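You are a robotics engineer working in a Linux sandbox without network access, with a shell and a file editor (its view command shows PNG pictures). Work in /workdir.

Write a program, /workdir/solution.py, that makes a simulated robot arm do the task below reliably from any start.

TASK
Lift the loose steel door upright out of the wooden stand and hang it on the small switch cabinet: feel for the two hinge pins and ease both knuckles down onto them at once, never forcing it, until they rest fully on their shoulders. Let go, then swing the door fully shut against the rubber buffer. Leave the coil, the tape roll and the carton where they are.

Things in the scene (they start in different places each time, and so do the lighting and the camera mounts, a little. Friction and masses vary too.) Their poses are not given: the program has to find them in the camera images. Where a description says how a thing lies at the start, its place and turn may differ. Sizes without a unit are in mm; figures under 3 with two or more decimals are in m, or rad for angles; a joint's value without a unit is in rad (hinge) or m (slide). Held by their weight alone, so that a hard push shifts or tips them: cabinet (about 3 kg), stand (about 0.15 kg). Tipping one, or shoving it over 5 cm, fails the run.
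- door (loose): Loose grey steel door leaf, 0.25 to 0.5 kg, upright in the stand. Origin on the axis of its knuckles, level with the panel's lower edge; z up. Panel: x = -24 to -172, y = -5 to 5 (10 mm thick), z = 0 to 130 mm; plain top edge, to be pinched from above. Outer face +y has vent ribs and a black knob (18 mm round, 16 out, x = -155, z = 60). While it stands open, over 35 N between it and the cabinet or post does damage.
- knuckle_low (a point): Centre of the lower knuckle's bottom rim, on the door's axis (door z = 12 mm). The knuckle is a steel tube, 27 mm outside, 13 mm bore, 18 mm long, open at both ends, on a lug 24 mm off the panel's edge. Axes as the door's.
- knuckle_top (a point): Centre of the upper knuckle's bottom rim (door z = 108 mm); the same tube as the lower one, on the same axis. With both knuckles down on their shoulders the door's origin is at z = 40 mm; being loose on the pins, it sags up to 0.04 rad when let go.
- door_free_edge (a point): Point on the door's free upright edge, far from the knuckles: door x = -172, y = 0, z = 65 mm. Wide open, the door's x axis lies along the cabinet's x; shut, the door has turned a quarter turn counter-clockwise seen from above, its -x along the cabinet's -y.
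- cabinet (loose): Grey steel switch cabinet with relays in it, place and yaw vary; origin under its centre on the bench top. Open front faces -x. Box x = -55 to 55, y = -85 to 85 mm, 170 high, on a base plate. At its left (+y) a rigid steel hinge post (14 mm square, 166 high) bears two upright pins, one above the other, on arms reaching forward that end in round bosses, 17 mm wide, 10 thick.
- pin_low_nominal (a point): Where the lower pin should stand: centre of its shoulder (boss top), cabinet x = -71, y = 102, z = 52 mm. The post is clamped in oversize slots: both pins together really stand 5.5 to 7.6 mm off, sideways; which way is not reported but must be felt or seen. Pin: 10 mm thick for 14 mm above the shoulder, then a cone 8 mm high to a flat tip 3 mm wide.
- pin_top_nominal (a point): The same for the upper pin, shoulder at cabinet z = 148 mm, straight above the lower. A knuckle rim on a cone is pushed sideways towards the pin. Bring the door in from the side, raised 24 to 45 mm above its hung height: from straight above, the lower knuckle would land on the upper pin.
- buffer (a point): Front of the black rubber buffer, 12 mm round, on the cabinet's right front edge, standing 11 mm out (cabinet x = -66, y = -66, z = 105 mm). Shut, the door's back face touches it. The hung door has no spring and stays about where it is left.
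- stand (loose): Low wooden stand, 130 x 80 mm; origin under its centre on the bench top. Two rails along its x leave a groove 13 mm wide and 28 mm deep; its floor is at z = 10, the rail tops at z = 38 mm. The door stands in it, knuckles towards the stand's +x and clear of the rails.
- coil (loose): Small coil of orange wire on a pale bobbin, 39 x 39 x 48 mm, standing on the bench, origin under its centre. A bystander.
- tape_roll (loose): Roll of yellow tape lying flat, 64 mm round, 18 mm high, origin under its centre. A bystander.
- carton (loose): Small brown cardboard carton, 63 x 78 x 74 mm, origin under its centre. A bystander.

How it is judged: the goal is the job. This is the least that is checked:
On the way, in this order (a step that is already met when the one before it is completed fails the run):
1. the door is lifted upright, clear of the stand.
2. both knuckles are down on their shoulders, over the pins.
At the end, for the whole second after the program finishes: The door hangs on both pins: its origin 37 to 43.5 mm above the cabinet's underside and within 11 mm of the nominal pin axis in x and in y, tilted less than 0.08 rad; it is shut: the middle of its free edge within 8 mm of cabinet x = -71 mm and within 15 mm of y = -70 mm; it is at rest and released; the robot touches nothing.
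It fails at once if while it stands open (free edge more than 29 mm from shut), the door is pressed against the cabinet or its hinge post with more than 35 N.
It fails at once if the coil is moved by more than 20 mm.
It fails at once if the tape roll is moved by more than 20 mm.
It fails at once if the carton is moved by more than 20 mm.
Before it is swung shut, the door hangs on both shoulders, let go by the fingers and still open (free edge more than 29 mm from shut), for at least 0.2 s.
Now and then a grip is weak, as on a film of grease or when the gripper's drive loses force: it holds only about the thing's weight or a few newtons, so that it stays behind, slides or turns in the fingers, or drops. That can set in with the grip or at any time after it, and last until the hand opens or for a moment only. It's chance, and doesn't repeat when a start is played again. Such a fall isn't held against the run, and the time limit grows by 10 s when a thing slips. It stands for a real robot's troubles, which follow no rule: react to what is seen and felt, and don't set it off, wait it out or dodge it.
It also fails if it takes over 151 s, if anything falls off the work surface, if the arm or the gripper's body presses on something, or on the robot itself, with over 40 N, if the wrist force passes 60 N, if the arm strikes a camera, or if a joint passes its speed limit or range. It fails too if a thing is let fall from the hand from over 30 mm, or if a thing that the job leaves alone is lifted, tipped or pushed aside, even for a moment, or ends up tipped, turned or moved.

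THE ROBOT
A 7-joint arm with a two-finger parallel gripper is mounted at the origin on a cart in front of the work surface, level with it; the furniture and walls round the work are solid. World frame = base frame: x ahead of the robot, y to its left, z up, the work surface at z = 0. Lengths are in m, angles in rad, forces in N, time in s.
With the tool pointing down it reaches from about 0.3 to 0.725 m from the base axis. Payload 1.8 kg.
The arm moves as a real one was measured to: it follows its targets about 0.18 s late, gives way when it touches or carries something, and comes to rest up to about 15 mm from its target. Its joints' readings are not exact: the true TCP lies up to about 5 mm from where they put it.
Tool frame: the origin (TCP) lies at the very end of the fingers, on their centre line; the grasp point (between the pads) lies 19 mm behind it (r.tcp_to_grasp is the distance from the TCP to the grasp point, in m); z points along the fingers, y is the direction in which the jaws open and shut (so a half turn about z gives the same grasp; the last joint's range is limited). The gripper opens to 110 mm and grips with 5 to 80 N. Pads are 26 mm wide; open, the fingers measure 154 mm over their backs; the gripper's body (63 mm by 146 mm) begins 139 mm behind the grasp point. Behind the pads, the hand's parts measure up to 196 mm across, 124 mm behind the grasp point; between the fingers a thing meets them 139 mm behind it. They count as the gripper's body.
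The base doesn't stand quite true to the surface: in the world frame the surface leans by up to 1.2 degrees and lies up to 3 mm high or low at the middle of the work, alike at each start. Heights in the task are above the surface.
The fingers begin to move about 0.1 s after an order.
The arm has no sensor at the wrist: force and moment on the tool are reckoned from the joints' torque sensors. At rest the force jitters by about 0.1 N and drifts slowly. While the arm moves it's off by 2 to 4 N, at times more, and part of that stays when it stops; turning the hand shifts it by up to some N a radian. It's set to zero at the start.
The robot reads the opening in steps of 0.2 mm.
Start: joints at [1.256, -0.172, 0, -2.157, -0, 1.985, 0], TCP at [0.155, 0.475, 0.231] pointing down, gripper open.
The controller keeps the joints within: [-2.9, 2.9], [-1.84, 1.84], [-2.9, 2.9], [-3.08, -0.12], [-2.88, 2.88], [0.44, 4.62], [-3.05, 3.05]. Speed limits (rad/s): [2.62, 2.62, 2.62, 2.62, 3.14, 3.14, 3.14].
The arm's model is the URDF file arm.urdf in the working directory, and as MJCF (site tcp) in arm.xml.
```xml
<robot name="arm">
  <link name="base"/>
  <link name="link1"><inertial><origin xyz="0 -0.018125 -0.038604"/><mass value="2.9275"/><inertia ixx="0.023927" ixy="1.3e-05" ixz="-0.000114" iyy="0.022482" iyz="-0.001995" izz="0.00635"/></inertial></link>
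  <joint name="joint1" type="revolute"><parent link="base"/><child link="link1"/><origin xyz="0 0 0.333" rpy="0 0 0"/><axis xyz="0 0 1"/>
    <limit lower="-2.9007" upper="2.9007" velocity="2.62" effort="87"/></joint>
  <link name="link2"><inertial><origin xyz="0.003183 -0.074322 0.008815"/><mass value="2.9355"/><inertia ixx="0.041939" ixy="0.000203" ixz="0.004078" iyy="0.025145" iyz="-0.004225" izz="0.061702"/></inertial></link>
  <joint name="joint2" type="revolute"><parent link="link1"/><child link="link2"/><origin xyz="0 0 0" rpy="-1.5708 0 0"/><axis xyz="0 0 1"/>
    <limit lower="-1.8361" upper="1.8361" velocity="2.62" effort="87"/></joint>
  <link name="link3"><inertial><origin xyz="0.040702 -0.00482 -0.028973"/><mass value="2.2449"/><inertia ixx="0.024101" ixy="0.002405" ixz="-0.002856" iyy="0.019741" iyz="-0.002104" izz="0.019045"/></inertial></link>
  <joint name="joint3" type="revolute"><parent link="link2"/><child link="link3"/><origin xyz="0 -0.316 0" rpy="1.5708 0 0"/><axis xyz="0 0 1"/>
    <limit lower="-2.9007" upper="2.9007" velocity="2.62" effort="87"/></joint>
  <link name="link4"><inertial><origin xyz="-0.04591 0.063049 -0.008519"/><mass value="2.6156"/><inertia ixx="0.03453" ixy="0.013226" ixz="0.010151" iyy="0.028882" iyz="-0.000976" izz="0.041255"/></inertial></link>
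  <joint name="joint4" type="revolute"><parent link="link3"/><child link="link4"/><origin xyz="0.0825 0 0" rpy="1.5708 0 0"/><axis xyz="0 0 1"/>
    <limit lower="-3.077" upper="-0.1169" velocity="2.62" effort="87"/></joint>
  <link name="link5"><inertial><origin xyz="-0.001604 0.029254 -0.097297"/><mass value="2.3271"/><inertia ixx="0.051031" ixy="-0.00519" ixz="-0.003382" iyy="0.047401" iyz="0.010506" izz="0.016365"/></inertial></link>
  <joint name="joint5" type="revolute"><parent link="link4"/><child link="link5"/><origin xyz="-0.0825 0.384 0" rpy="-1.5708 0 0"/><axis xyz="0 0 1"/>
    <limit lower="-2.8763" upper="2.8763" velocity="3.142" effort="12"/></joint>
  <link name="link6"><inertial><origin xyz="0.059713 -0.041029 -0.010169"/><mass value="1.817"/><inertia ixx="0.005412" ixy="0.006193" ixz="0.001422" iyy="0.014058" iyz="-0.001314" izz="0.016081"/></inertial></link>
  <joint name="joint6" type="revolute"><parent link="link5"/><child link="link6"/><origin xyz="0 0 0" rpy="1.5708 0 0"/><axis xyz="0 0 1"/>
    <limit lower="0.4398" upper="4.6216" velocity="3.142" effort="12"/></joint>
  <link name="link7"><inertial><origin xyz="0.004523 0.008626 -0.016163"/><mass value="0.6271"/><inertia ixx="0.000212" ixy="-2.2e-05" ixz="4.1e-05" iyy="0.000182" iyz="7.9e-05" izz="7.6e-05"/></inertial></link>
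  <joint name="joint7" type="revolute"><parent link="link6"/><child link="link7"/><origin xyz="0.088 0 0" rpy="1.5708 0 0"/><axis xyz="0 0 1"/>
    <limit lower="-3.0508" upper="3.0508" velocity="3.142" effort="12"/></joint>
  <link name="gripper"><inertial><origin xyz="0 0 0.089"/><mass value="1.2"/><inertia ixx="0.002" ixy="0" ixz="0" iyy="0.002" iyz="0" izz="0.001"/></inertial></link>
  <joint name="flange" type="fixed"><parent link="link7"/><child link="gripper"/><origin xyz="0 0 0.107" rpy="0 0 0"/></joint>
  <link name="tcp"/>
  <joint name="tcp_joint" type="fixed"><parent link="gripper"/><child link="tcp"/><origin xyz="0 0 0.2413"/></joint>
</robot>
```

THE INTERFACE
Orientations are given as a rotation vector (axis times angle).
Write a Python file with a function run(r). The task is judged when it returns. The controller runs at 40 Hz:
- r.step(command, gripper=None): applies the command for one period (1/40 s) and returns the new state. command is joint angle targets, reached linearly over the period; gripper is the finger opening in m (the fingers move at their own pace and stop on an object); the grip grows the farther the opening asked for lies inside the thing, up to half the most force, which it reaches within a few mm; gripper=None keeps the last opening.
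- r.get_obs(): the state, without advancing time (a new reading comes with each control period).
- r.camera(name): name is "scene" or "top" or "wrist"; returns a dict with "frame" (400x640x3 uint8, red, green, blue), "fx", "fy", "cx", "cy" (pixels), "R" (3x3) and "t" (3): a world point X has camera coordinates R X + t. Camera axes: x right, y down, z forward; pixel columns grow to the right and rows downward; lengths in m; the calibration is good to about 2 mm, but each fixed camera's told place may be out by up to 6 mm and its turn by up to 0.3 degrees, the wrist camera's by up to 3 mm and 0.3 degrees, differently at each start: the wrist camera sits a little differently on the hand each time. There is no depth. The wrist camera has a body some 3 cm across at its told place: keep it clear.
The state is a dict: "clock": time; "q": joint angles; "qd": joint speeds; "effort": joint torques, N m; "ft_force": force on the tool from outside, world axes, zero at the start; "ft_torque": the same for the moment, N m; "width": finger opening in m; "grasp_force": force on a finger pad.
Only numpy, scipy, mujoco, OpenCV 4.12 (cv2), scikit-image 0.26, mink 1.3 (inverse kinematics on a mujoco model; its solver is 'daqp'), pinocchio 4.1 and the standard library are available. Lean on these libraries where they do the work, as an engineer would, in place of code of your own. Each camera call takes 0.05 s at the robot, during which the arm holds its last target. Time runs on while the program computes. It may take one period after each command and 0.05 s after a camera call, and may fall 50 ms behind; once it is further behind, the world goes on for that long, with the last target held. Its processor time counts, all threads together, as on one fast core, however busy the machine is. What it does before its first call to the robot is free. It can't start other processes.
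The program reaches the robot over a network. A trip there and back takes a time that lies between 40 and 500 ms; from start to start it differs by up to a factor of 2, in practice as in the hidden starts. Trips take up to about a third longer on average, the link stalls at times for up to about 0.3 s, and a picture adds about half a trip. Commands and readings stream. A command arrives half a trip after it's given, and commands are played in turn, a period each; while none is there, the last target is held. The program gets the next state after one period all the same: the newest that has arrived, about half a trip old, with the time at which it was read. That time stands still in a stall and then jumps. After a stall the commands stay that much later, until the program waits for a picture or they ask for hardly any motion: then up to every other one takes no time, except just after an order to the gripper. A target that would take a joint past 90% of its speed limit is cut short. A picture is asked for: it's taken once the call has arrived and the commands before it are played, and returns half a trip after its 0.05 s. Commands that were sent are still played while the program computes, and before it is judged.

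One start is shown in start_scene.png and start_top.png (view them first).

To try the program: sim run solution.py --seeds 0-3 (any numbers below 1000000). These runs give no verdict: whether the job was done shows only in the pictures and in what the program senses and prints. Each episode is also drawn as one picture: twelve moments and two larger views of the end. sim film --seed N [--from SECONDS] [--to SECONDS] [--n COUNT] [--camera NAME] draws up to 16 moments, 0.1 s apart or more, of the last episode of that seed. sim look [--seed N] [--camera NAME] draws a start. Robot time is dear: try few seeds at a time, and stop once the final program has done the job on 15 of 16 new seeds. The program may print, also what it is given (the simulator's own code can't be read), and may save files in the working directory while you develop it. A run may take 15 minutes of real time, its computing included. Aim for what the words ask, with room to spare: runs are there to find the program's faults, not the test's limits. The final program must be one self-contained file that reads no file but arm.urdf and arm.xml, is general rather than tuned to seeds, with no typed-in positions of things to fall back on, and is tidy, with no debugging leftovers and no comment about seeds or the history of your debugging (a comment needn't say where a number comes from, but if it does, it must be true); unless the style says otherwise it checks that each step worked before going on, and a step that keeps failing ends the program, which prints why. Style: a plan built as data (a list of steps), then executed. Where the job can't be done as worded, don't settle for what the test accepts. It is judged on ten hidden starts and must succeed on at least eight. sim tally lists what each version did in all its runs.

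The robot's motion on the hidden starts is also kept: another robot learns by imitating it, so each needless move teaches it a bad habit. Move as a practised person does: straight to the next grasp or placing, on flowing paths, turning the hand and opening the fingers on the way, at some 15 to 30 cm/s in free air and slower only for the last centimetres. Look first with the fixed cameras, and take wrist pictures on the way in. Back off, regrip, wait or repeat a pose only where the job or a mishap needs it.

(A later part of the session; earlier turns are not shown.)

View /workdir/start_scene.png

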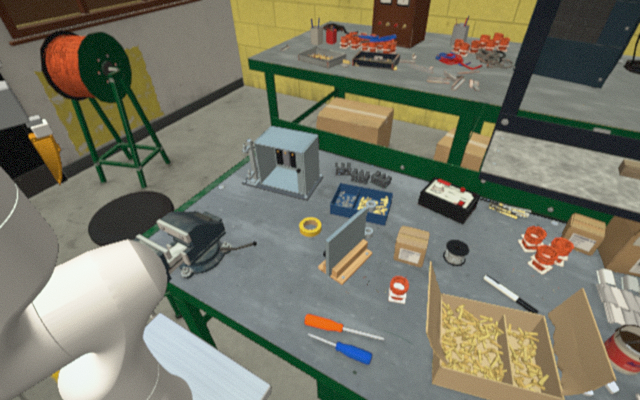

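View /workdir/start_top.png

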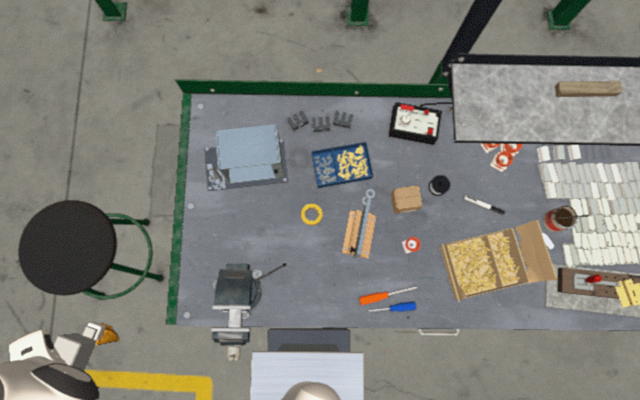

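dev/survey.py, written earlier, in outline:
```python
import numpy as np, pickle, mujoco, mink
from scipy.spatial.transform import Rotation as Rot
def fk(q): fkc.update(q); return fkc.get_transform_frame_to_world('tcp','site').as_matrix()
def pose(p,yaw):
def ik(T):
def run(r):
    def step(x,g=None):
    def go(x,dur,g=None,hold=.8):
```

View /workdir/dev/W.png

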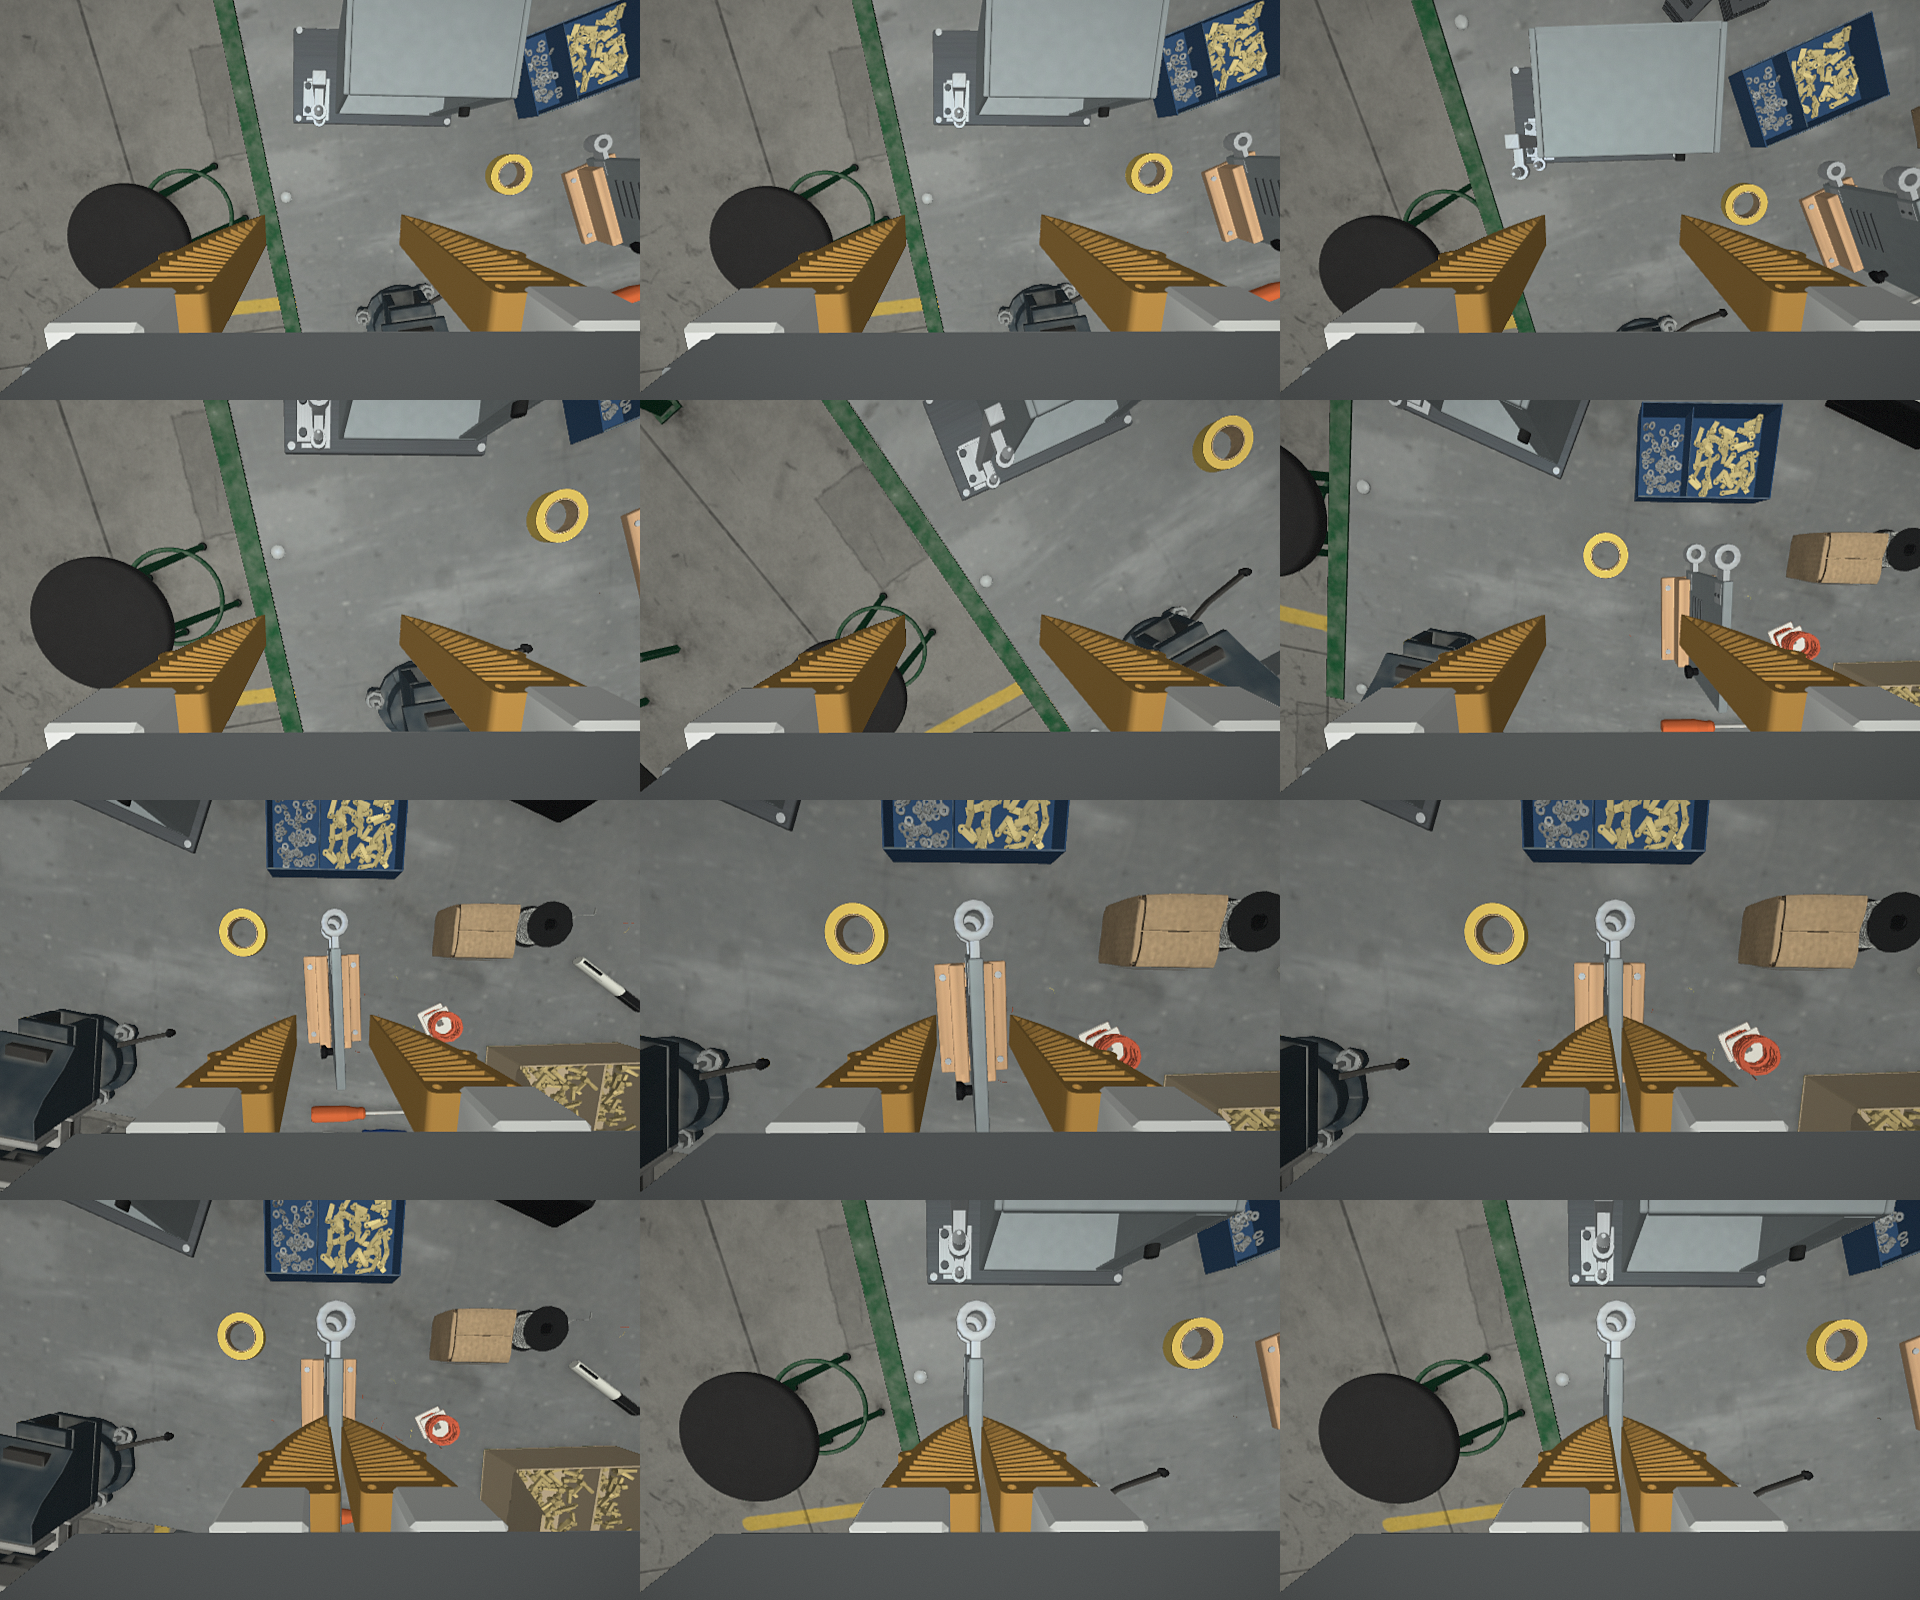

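```bash
cd /workdir; cat > dev/b.py <<'E'
import sys;sys.path.insert(0,'dev')
from survey import *
import cv2
np.set_printoptions(precision=3,suppress=True,linewidth=200)
log,pics=pickle.load(open('dev/survey.pkl','rb'))
W=[p for p in pics if p['name']=='wrist']
def crop(i,u,v,h=45):
    v=max(v,h);return cv2.resize(W[i]['frame'][v-h:v+h,u-h:u+h],(630,630),interpolation=cv2.INTER_CUBIC)
cv2.imwrite('dev/Z.png',np.vstack([np.hstack([crop(1,320,95),crop(2,245,150),crop(4,350,55)]),np.hstack([crop(11,322,45),crop(11,335,135),crop(5,432,170)])])[...,::-1])
t=np.array([l['clock'] for l in log]);q=np.array([l['q'] for l in log]);qd=np.array([l['qd'] for l in log]);c=np.array([l['cmd'] for l in log]);e=np.array([l['effort'] for l in log])
print(np.unique(np.diff(t).round(3),return_counts=True))
print([round(l['grasp_force']) for l in log[615:700]])
d=mujoco.MjData(m);G=[];J=[];MA=[]
qdd=np.gradient(qd,axis=0)*40
for i in range(len(t)):
    d.qpos=q[i];d.qvel=qd[i];mujoco.mj_forward(m,d);G.append(d.qfrc_bias.copy());j=np.zeros((6,7));mujoco.mj_jacSite(m,d,j[:3],j[3:],0);J.append(j)
    x=np.zeros(7);mujoco.mj_mulM(m,d,x,qdd[i]);b=d.qfrc_bias.copy();d.qvel=0;mujoco.mj_forward(m,d);MA.append(x+b-d.qfrc_bias)
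G=np.array(G);J=np.array(J);MA=np.array(MA)
for off in (0,.12,.2413):
 Jf=J.copy()
 for i in range(len(t)):
    z=log[i]['T'][:3,2]*-off;Jf[i,:3]+=np.cross(J[i,3:].T,z).T
 for dl in range(9,15):
  A=[];B=[]
  for i in range(20,610):
    if np.abs(np.diff(t[i-16:i+2])-.025).max()>.005: continue
    er=c[i-dl]-q[i];j=Jf[i]
    for k in range(7):
        if abs(qd[i,k])<.02: continue
        I=np.eye(7)[k]
        A.append(np.r_[I*er[k],(j[:3].T@j[:3]@er)[k],(j[3:].T@j[3:]@er)[k],-I*qd[i,k],-(j[:3].T@j[:3]@qd[i])[k],-(j[3:].T@j[3:]@qd[i])[k],-I*np.sign(qd[i,k]),I]);B.append(MA[i,k])
  x,res,*_=np.linalg.lstsq(np.array(A),np.array(B),rcond=None);print(off,dl,len(B),np.std(np.array(A)@x-B).round(4),np.std(B).round(3),x)
for i in range(520,600,4):print(i,e[i]-G[i],(c[i-12]-q[i])*1e3,qd[i])
E
python3 dev/b.py
```

View /workdir/dev/Z.png

```text
(array([0.025, 0.508, 0.517, 1.   , 1.483]), array([1209,    2,    3,    1,    4]))
[0, 0, 0, 40, 40, 40, 40, 40, 40, 40, 40, 40, 40, 40, 40, 40, 40, 40, 40, 40, 40, 40, 40, 40, 40, 40, 40, 40, 40, 40, 40, 40, 40, 40, 40, 40, 40, 40, 40, 40, 40, 40, 40, 40, 40, 29, 26, 25, 24, 24, 24, 24, 24, 24, 24, 24, 24, 24, 24, 24, 24, 24, 24, 24, 40, 40, 40, 40, 40, 40, 40, 40, 40, 40, 40, 40, 40, 40, 40, 40, 40, 40, 40, 40, 40]
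0 9 1435 0.2397 0.762 [ 15.469  22.013  12.755  -2.995  -0.     19.401  -0.429 139.802   1.753   4.055   5.243  14.553   0.014   0.      3.615   0.129  27.236   0.117   0.443   0.579   0.098   0.302   0.      0.277
   0.044   0.056   0.192   0.089  -0.087   0.     -0.01   -0.044]
0 10 1435 0.2194 0.762 [ 20.241  25.425  18.174  -2.975  -0.     24.512  -0.743 164.103   2.999   4.823   5.67   12.581   0.288   0.      4.218   0.059  28.602   0.38    0.486   0.644   0.161   0.332   0.      0.378
   0.064   0.026   0.204   0.025  -0.057   0.      0.006  -0.031]
0 11 1435 0.1978 0.762 [ 26.96   29.85   24.413  -2.579   0.     31.96   -0.997 195.021   5.126   5.793   6.187  10.566   0.725  -0.      5.032   0.011  29.692   0.78    0.546   0.729   0.246   0.379  -0.      0.532
   0.103  -0.013   0.219  -0.046  -0.015   0.      0.031  -0.007]
0 12 1435 0.1756 0.762 [ 36.113  35.768  31.155  -1.412  -0.     42.975  -0.505 235.205   8.664   6.93    6.84    8.706   1.422  -0.      6.107   0.104  30.295   1.359   0.622   0.842   0.363   0.451  -0.      0.772
   0.185  -0.065   0.239  -0.124   0.046   0.      0.069   0.036]
0 13 1435 0.1587 0.762 [ 47.177  43.829  36.836   1.255   0.     58.902   3.193 288.982  14.265   7.994   7.662   7.219   2.521  -0.      7.385   0.668  30.222   2.13    0.708   0.996   0.515   0.568   0.      1.131
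   0.376  -0.137   0.266  -0.21    0.139   0.      0.126   0.115]
0 14 1435 0.1677 0.762 [ 56.355  54.389  37.358   6.295   0.     79.777  15.698 361.777  22.163   8.325   8.575   5.892   4.112  -0.      8.488   2.209  29.332   2.986   0.768   1.193   0.689   0.743  -0.      1.605
   0.801  -0.239   0.302  -0.305   0.278   0.      0.204   0.257]
0.12 9 1435 0.2278 0.762 [ 10.953  17.845  16.744  -0.349   0.     14.474  -0.628 152.452   2.139   3.104   4.381  16.426   0.578  -0.      2.736   0.088  29.628   0.203   0.428   0.589   0.117   0.413  -0.      0.157
   0.05    0.043   0.181   0.108  -0.095   0.     -0.021  -0.043]
0.12 10 1435 0.205 0.762 [ 14.876  20.603  22.253   0.307  -0.     18.113  -0.965 179.014   3.48    3.789   4.78   14.471   0.934  -0.      3.151   0.017  31.181   0.479   0.468   0.656   0.175   0.465  -0.      0.225
   0.071   0.01    0.194   0.042  -0.066   0.     -0.01   -0.029]
0.12 11 1435 0.1792 0.762 [ 20.521  24.206  28.489   1.626   0.     23.325  -1.223 212.85    5.715   4.666   5.284  12.435   1.484   0.      3.697  -0.026  32.483   0.89    0.521   0.744   0.253   0.541   0.      0.329
   0.112  -0.031   0.21   -0.032  -0.023   0.      0.009  -0.005]
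0.12 12 1435 0.15 0.762 [ 28.34   29.066  35.07    4.192  -0.     30.889  -0.691 256.94    9.369   5.709   5.942  10.498   2.344  -0.      4.395   0.082  33.342   1.475   0.592   0.862   0.359   0.656   0.      0.492
   0.197  -0.086   0.232  -0.114   0.041   0.      0.037   0.039]
0.12 13 1435 0.1209 0.762 [ 37.871  35.763  40.594   9.047   0.     41.674   3.148 316.218  15.15    6.708   6.806   8.899   3.69   -0.      5.199   0.674  33.555   2.257   0.673   1.023   0.498   0.834   0.      0.735
   0.394  -0.163   0.264  -0.204   0.139   0.      0.079   0.121]
0.12 14 1435 0.1165 0.762 [ 45.978  44.83   41.853  17.387   0.     55.868  16.175 396.89   23.527   7.131   7.859   7.581   5.631   0.      5.875   2.288  32.801   3.157   0.736   1.236   0.667   1.096   0.      1.06
   0.84   -0.272   0.308  -0.304   0.29    0.      0.137   0.269]
0.2413 9 1435 0.22 0.762 [  7.202  12.248  21.539   3.01    0.      7.872  -0.605 163.229   1.955   2.271   3.3    17.197   1.247  -0.      1.564   0.113  31.785   0.131   0.428   0.594   0.132   0.496   0.      0.052
   0.046   0.034   0.175   0.118  -0.099   0.     -0.025  -0.049]
0.2413 10 1435 0.1956 0.762 [ 10.404  14.045  26.999   4.372   0.      9.541  -0.944 191.833   3.178   2.869   3.641  15.272   1.674   0.      1.718   0.045  33.563   0.379   0.467   0.663   0.183   0.565   0.      0.083
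   0.065   0.      0.189   0.05   -0.07    0.     -0.018  -0.037]
0.2413 11 1435 0.1674 0.762 [ 15.113  16.406  33.148   6.673   0.     11.779  -1.245 228.377   5.214   3.644   4.09   13.219   2.314   0.      1.894  -0.003  35.147   0.749   0.52    0.752   0.251   0.665   0.      0.13
   0.1    -0.043   0.207  -0.026  -0.028   0.     -0.008  -0.016]
0.2413 12 1435 0.1342 0.762 [ 21.709  19.615  39.675  10.664  -0.     14.794  -0.917 276.161   8.553   4.57    4.698  11.19    3.3     0.      2.081   0.074  36.355   1.278   0.59    0.871   0.344   0.814   0.      0.202
   0.175  -0.099   0.231  -0.11    0.037   0.      0.009   0.023]
0.2413 13 1435 0.098 0.762 [ 29.708  24.081  45.593  17.684   0.     18.766   2.192 340.545  13.891   5.462   5.529   9.408   4.831  -0.      2.235   0.565  36.945   1.993   0.672   1.032   0.469   1.043   0.      0.305
   0.347  -0.178   0.266  -0.204   0.138   0.      0.033   0.095]
0.2413 14 1435 0.0884 0.762 [ 36.338  30.316  48.94   29.273   0.     23.662  13.188 427.881  21.788   5.892   6.627   7.867   7.032  -0.      2.261   1.946  36.379   2.836   0.741   1.25    0.63    1.377  -0.      0.442
   0.739  -0.29    0.314  -0.312   0.297   0.      0.066   0.227]
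520 [ 1.233 -0.007  2.003  0.738  0.455 -0.12  -0.612] [-11.063  11.858   8.144  11.651  -0.004   4.247 -29.073] [-0.002  0.001  0.001 -0.002 -0.004 -0.001 -0.   ]
524 [ 1.21   0.021  2.031  0.641  0.425 -0.16  -0.611] [-11.074  11.859   8.049  11.649  -0.01    4.23  -29.052] [ 0.001  0.001 -0.001 -0.002 -0.001  0.    -0.001]
528 [ 1.271  0.018  2.042  0.637  0.433 -0.177 -0.606] [-11.088  11.844   8.043  11.655  -0.003   4.235 -29.062] [-0.001  0.     0.001  0.001  0.    -0.     0.001]
532 [ 1.222  0.005  2.022  0.633  0.441 -0.166 -0.611] [-11.075  11.855   8.061  11.649  -0.01    4.223 -29.065] [ 0.001  0.001 -0.001 -0.001  0.    -0.     0.001]
536 [ 1.194  0.036  2.016  0.612  0.429 -0.164 -0.612] [-11.079  11.875   8.048  11.627  -0.011   4.266 -29.054] [ 0.     0.001  0.    -0.    -0.002  0.002  0.   ]
540 [ 1.207  0.129  1.997  0.519  0.428 -0.164 -0.605] [-11.086  13.204   8.052   9.302  -0.007   7.905 -29.066] [-0.    -0.     0.001  0.    -0.001 -0.     0.001]
544 [ 1.179  0.853  1.993 -0.245  0.401 -0.169 -0.603] [-11.063  18.498   8.059   0.332   0.002  21.794 -29.063] [-0.     0.007  0.     0.002  0.001  0.016  0.   ]
548 [ 1.04   1.986  1.832 -1.892  0.307 -0.167 -0.612] [-11.073  26.787   8.049 -15.963  -0.017  45.148 -29.051] [-0.002  0.052  0.    -0.001 -0.001  0.072  0.001]
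552 [ 0.534  3.156  1.35  -3.578  0.073 -0.195 -0.612] [-11.076  34.21    8.046 -35.94   -0.009  71.02  -29.052] [ 0.     0.124  0.001 -0.04  -0.     0.182 -0.001]
556 [ 0.107  3.308  0.919 -3.893 -0.113 -0.403 -0.632] [-11.075  39.573   8.05  -48.846  -0.011  88.261 -29.062] [ 0.     0.181 -0.    -0.136 -0.001  0.321  0.001]
560 [ 0.174  2.378  1.016 -3.156 -0.107 -0.401 -0.651] [-11.076  40.532   8.063 -50.848  -0.01   92.207 -29.059] [ 0.     0.233 -0.001 -0.194 -0.     0.41   0.001]
564 [ 0.399  1.441  1.222 -2.476 -0.082 -0.376 -0.662] [-11.067  34.76    8.043 -44.787  -0.012  83.065 -29.059] [ 0.001  0.258  0.    -0.196  0.001  0.422  0.   ]
568 [ 0.746  0.625  1.61  -2.349 -0.06  -0.588 -0.687] [-11.068  22.376   8.044 -35.194   0.     64.269 -29.07 ] [ 0.002  0.239 -0.001 -0.155  0.001  0.363  0.001]
572 [ 0.418 -0.586  1.24  -1.858 -0.163 -0.709 -0.706] [-11.058   6.667   8.059 -25.84   -0.005  42.018 -29.066] [ 0.     0.175  0.    -0.094 -0.     0.246 -0.001]
576 [ 0.133 -0.351  0.97  -2.016 -0.273 -0.647 -0.697] [-11.063  -6.042   8.047 -19.706  -0.009  24.773 -29.048] [-0.002  0.088 -0.    -0.037  0.001  0.116 -0.001]
580 [ 0.172  0.119  1.01  -2.361 -0.253 -0.678 -0.727] [-11.067 -10.697   8.044 -17.952  -0.003  18.324 -29.058] [-0.001  0.007 -0.001 -0.002  0.     0.024  0.001]
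584 [ 0.105  0.353  0.966 -2.374 -0.256 -0.569 -0.679] [-11.08  -10.753   8.053 -17.941  -0.002  16.85  -29.056] [ 0.    -0.004 -0.     0.001 -0.001  0.007 -0.001]
588 [ 0.211  0.305  1.085 -2.32  -0.217 -0.578 -0.675] [-11.072 -10.767   8.055 -17.95   -0.005  16.184 -29.065] [-0.001 -0.    -0.001 -0.002 -0.     0.007 -0.   ]
592 [ 0.194  0.306  1.029 -2.308 -0.227 -0.585 -0.691] [-11.087 -10.756   8.057 -17.947  -0.004  15.936 -29.05 ] [ 0.002 -0.002 -0.002 -0.002 -0.001  0.003 -0.   ]
596 [ 0.15   0.267  0.999 -2.274 -0.21  -0.547 -0.694] [-11.08  -10.759   8.057 -17.93   -0.007  15.855 -29.047] [ 0.001  0.     0.001 -0.003  0.    -0.001  0.   ]
```

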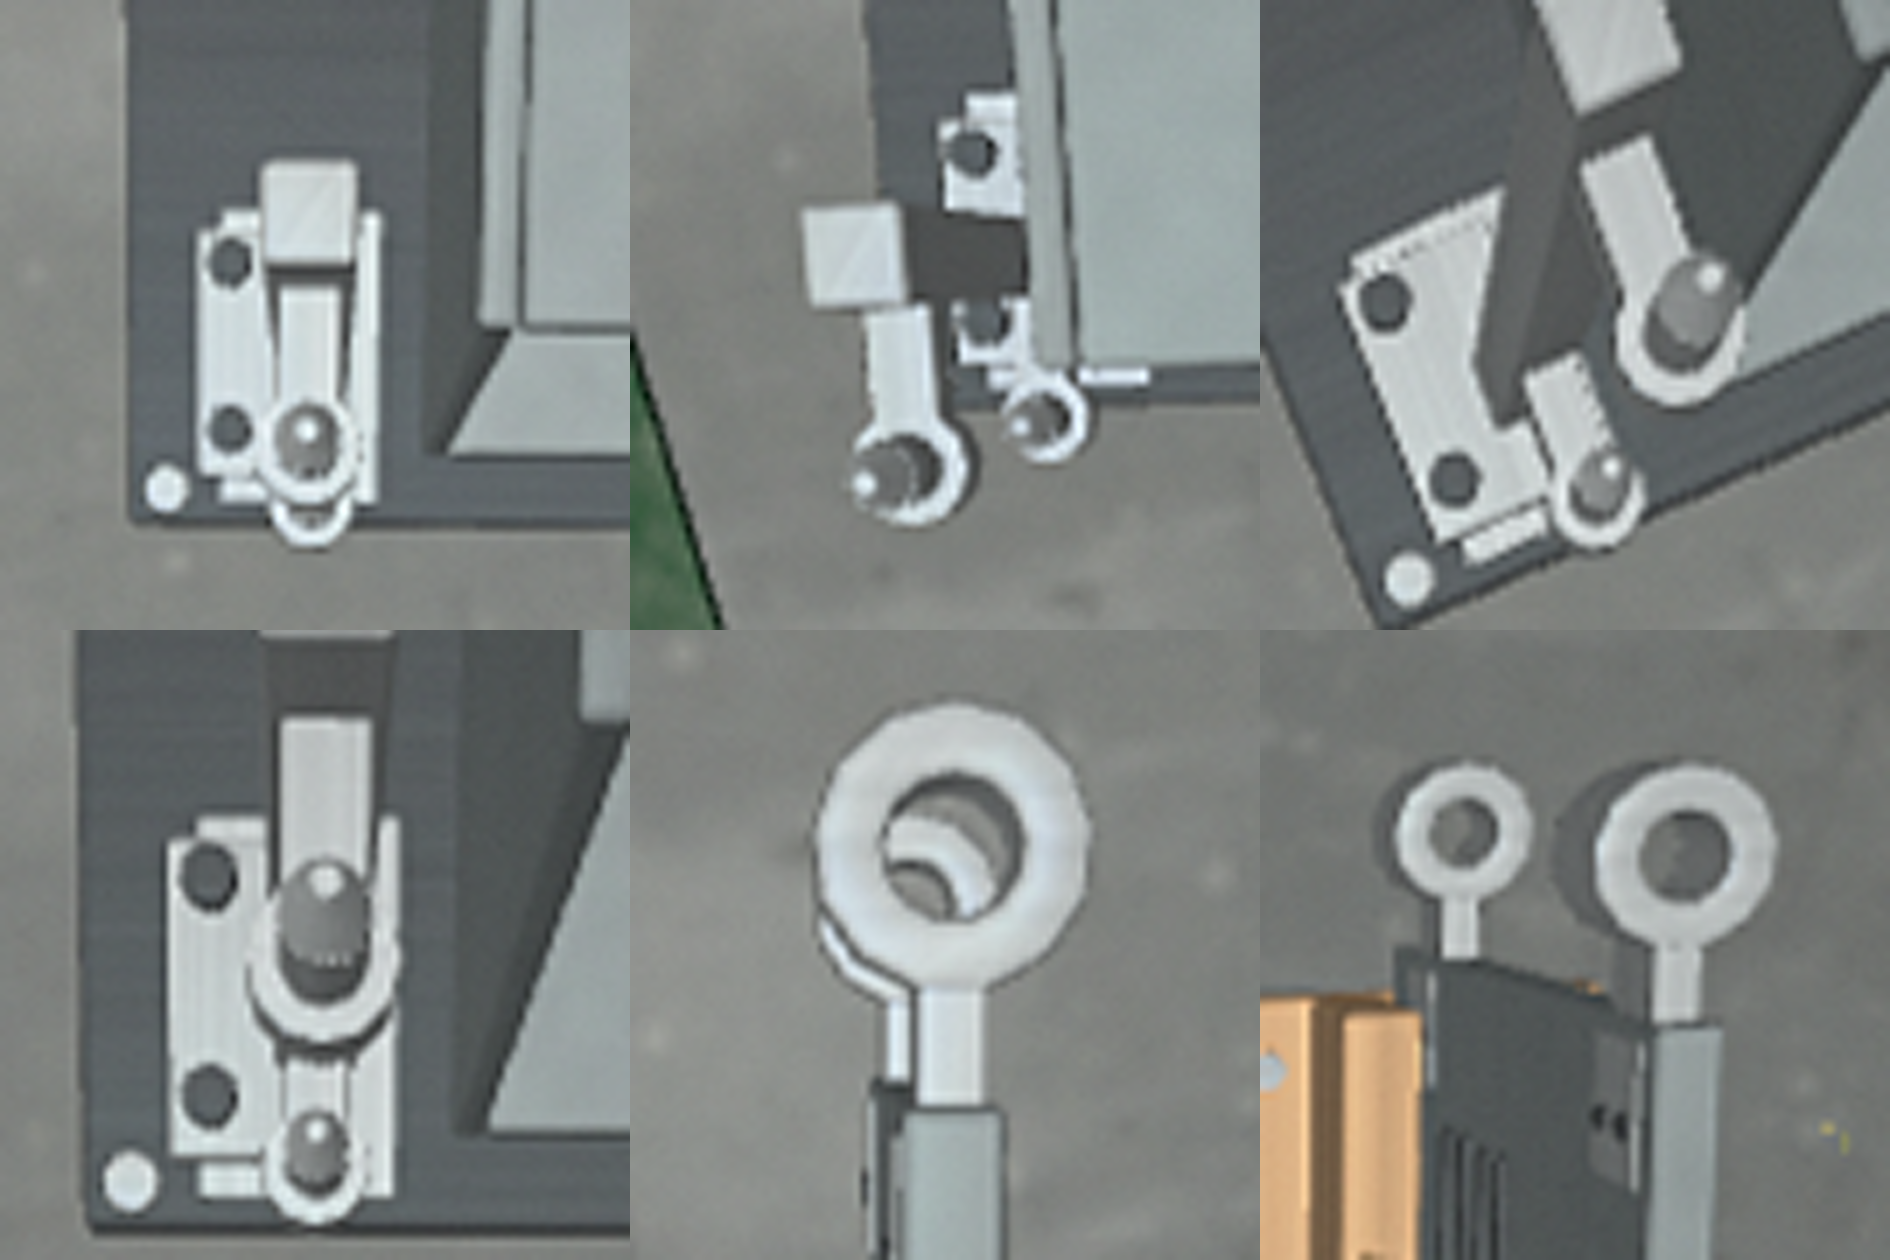

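```bash
cd /workdir; cat > dev/ident.py <<'E'
import sys
exec(open('dev/survey.py').read().split('def run')[0])
def run(r):
    o=r.get_obs();q0=o['q'].copy();log=[]
    amp=np.array([.1,.06,.1,.06,.15,.12,.2]);w=np.array([1.1,1.7,1.45,.9,1.3,2.0,1.55])
    for i in range(480):
        t=i/40;env=min(1,t/1.5,(12-t)/1.5);env=env*env*(3-2*env)*(1 if t<6 else max(.15,1-(t-6)/2))
        q=q0+env*amp*(np.sin(w*t)+.3*np.sin(2.7*w*t));o=r.step(q);log.append(dict(o,cmd=q))
    pickle.dump(log,open('dev/ident.pkl','wb'))
E
(sed '/^def run/,$d' dev/survey.py; sed -n '/^def run/,$p' dev/ident.py) > dev/ident2.py; sim run dev/ident2.py --seeds 1
cat > dev/c.py <<'E'
import sys;sys.path.insert(0,'dev')
from survey import *
import cv2
np.set_printoptions(precision=2,suppress=True,linewidth=220)
KQ=np.array([40,30,50,25,35,25,10.]);DQ=np.array([4,6,5,5,3,2,1.])
img=np.full((1000,1750,3),255,np.uint8)
for row,log in enumerate((pickle.load(open('dev/survey.pkl','rb'))[0][:610],pickle.load(open('dev/ident.pkl','rb')))):
  t,q,qd,c,e=[np.array([l[k] for l in log]) for k in('clock','q','qd','cmd','effort')]
  print(np.unique(np.diff(t).round(3),return_counts=True))
  d=mujoco.MjData(m);J=[];MA=[];qdd=np.gradient(qd,axis=0)*40
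  for i in range(len(t)):
    d.qpos=q[i];d.qvel=qd[i];mujoco.mj_forward(m,d);j=np.zeros((6,7));mujoco.mj_jacSite(m,d,j[:3],j[3:],0);J.append(j)
    x=np.zeros(7);mujoco.mj_mulM(m,d,x,qdd[i]);MA.append(x)
  best=[]
  for dl in np.arange(10,30,.5):
    A=[];B=[];K=[];V=[]
    for i in range(32,len(t)-2):
      if np.abs(np.diff(t[i-int(dl)-2:i+2])-.025).max()>.005: continue
      f=dl%1;er=c[i-int(dl)]*(1-f)+f*c[i-int(dl)-1]-q[i];j=J[i]
      for k in range(7):
        if abs(qd[i,k])<.006: continue
        I=np.eye(7)[k]
        A.append(np.r_[I*er[k],(j[:3].T@j[:3]@er)[k],(j[3:].T@j[3:]@er)[k],-I*qd[i,k],-(j[:3].T@j[:3]@qd[i])[k],-(j[3:].T@j[3:]@qd[i])[k],-I*np.sign(qd[i,k]),I]);B.append(MA[i][k]);K.append(k);V.append(qd[i,k])
    A=np.array(A);y=A[:,:18]@np.r_[KQ,400,15,DQ,37,2]-B;C=np.c_[-A[:,18:25],A[:,25:],-A[:,9:16]]
    x=np.linalg.lstsq(C,y,rcond=None)[0]
    x2=np.linalg.lstsq(np.c_[A[:,1:],-np.array(B)],-40*A[:,0],rcond=None)[0]
    best.append((np.std(C@x-y),dl,x,y,np.array(K),np.array(V),x2))
  s,dl,x,y,K,V,x2=min(best,key=lambda b:b[0]);print(s,dl,x.reshape(3,7),x2,sep='\n')
  for k in range(7):
    ox,oy=125+250*k,250+500*row
    for g in range(-2,3):cv2.line(img,(ox-120,oy+g*100),(ox+120,oy+g*100),(200,200,200))
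    for v,f in zip(V[K==k],y[K==k]):cv2.circle(img,(int(ox+np.clip(v,-.3,.3)*400),int(oy-f*100)),1,(200,0,0),-1)
cv2.imwrite('dev/Z.png',img)
E
python3 dev/c.py
```

View /workdir/dev/Z.png

```text
seed 1: ran (13.54 s)
  peaks (forces smoothed over 0.04 s; joint_speed as a share of its limit): {'wrist_N': 0.99, 'joint_speed': 0.17}
seed 1 drawn, picture: /workdir/pics/film_6_1.png
1 run
(array([0.03, 0.51, 0.52, 1.  , 1.48]), array([602,   2,   2,   1,   2]))
0.3908927135089149
14.0
[[ 0.78  0.74  0.52  1.25  0.    0.12  0.53]
 [ 0.21 -0.04  0.4  -0.48  0.   -0.01 -0.17]
 [ 1.04 -2.3  -8.84  3.    0.   -1.79  0.43]]
[ 8.7  19.05  2.41  0.    8.16  3.24 26.59  3.01  4.78  1.48 -3.49  0.88 -0.    0.83  0.41  0.52  0.45  0.46  0.17  0.21  0.09  0.    0.17  0.13  0.03  0.06 -0.08  0.05  0.    0.02  0.05  0.15]
(array([0.  , 0.01, 0.03]), array([  8,   1, 470]))
0.4236480447059491
22.5
[[ 0.98  0.77  0.76  1.25  1.61  0.87  0.51]
 [ 0.58 -0.25  0.59 -0.31  0.36 -0.11 -0.15]
 [ 0.49 -1.87 -1.25 -0.67 -1.21 -0.89  0.1 ]]
[ 6.22 10.08  3.42  4.03  4.93 -1.8  22.89 -3.37  4.31  1.49  1.66  1.92  0.56  0.75 -0.3  -0.37 -0.24  0.46  0.07  0.21  0.1   0.07  0.05 -0.11 -0.05  0.01 -0.01  0.02 -0.02  0.01 -0.04  0.08]
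```

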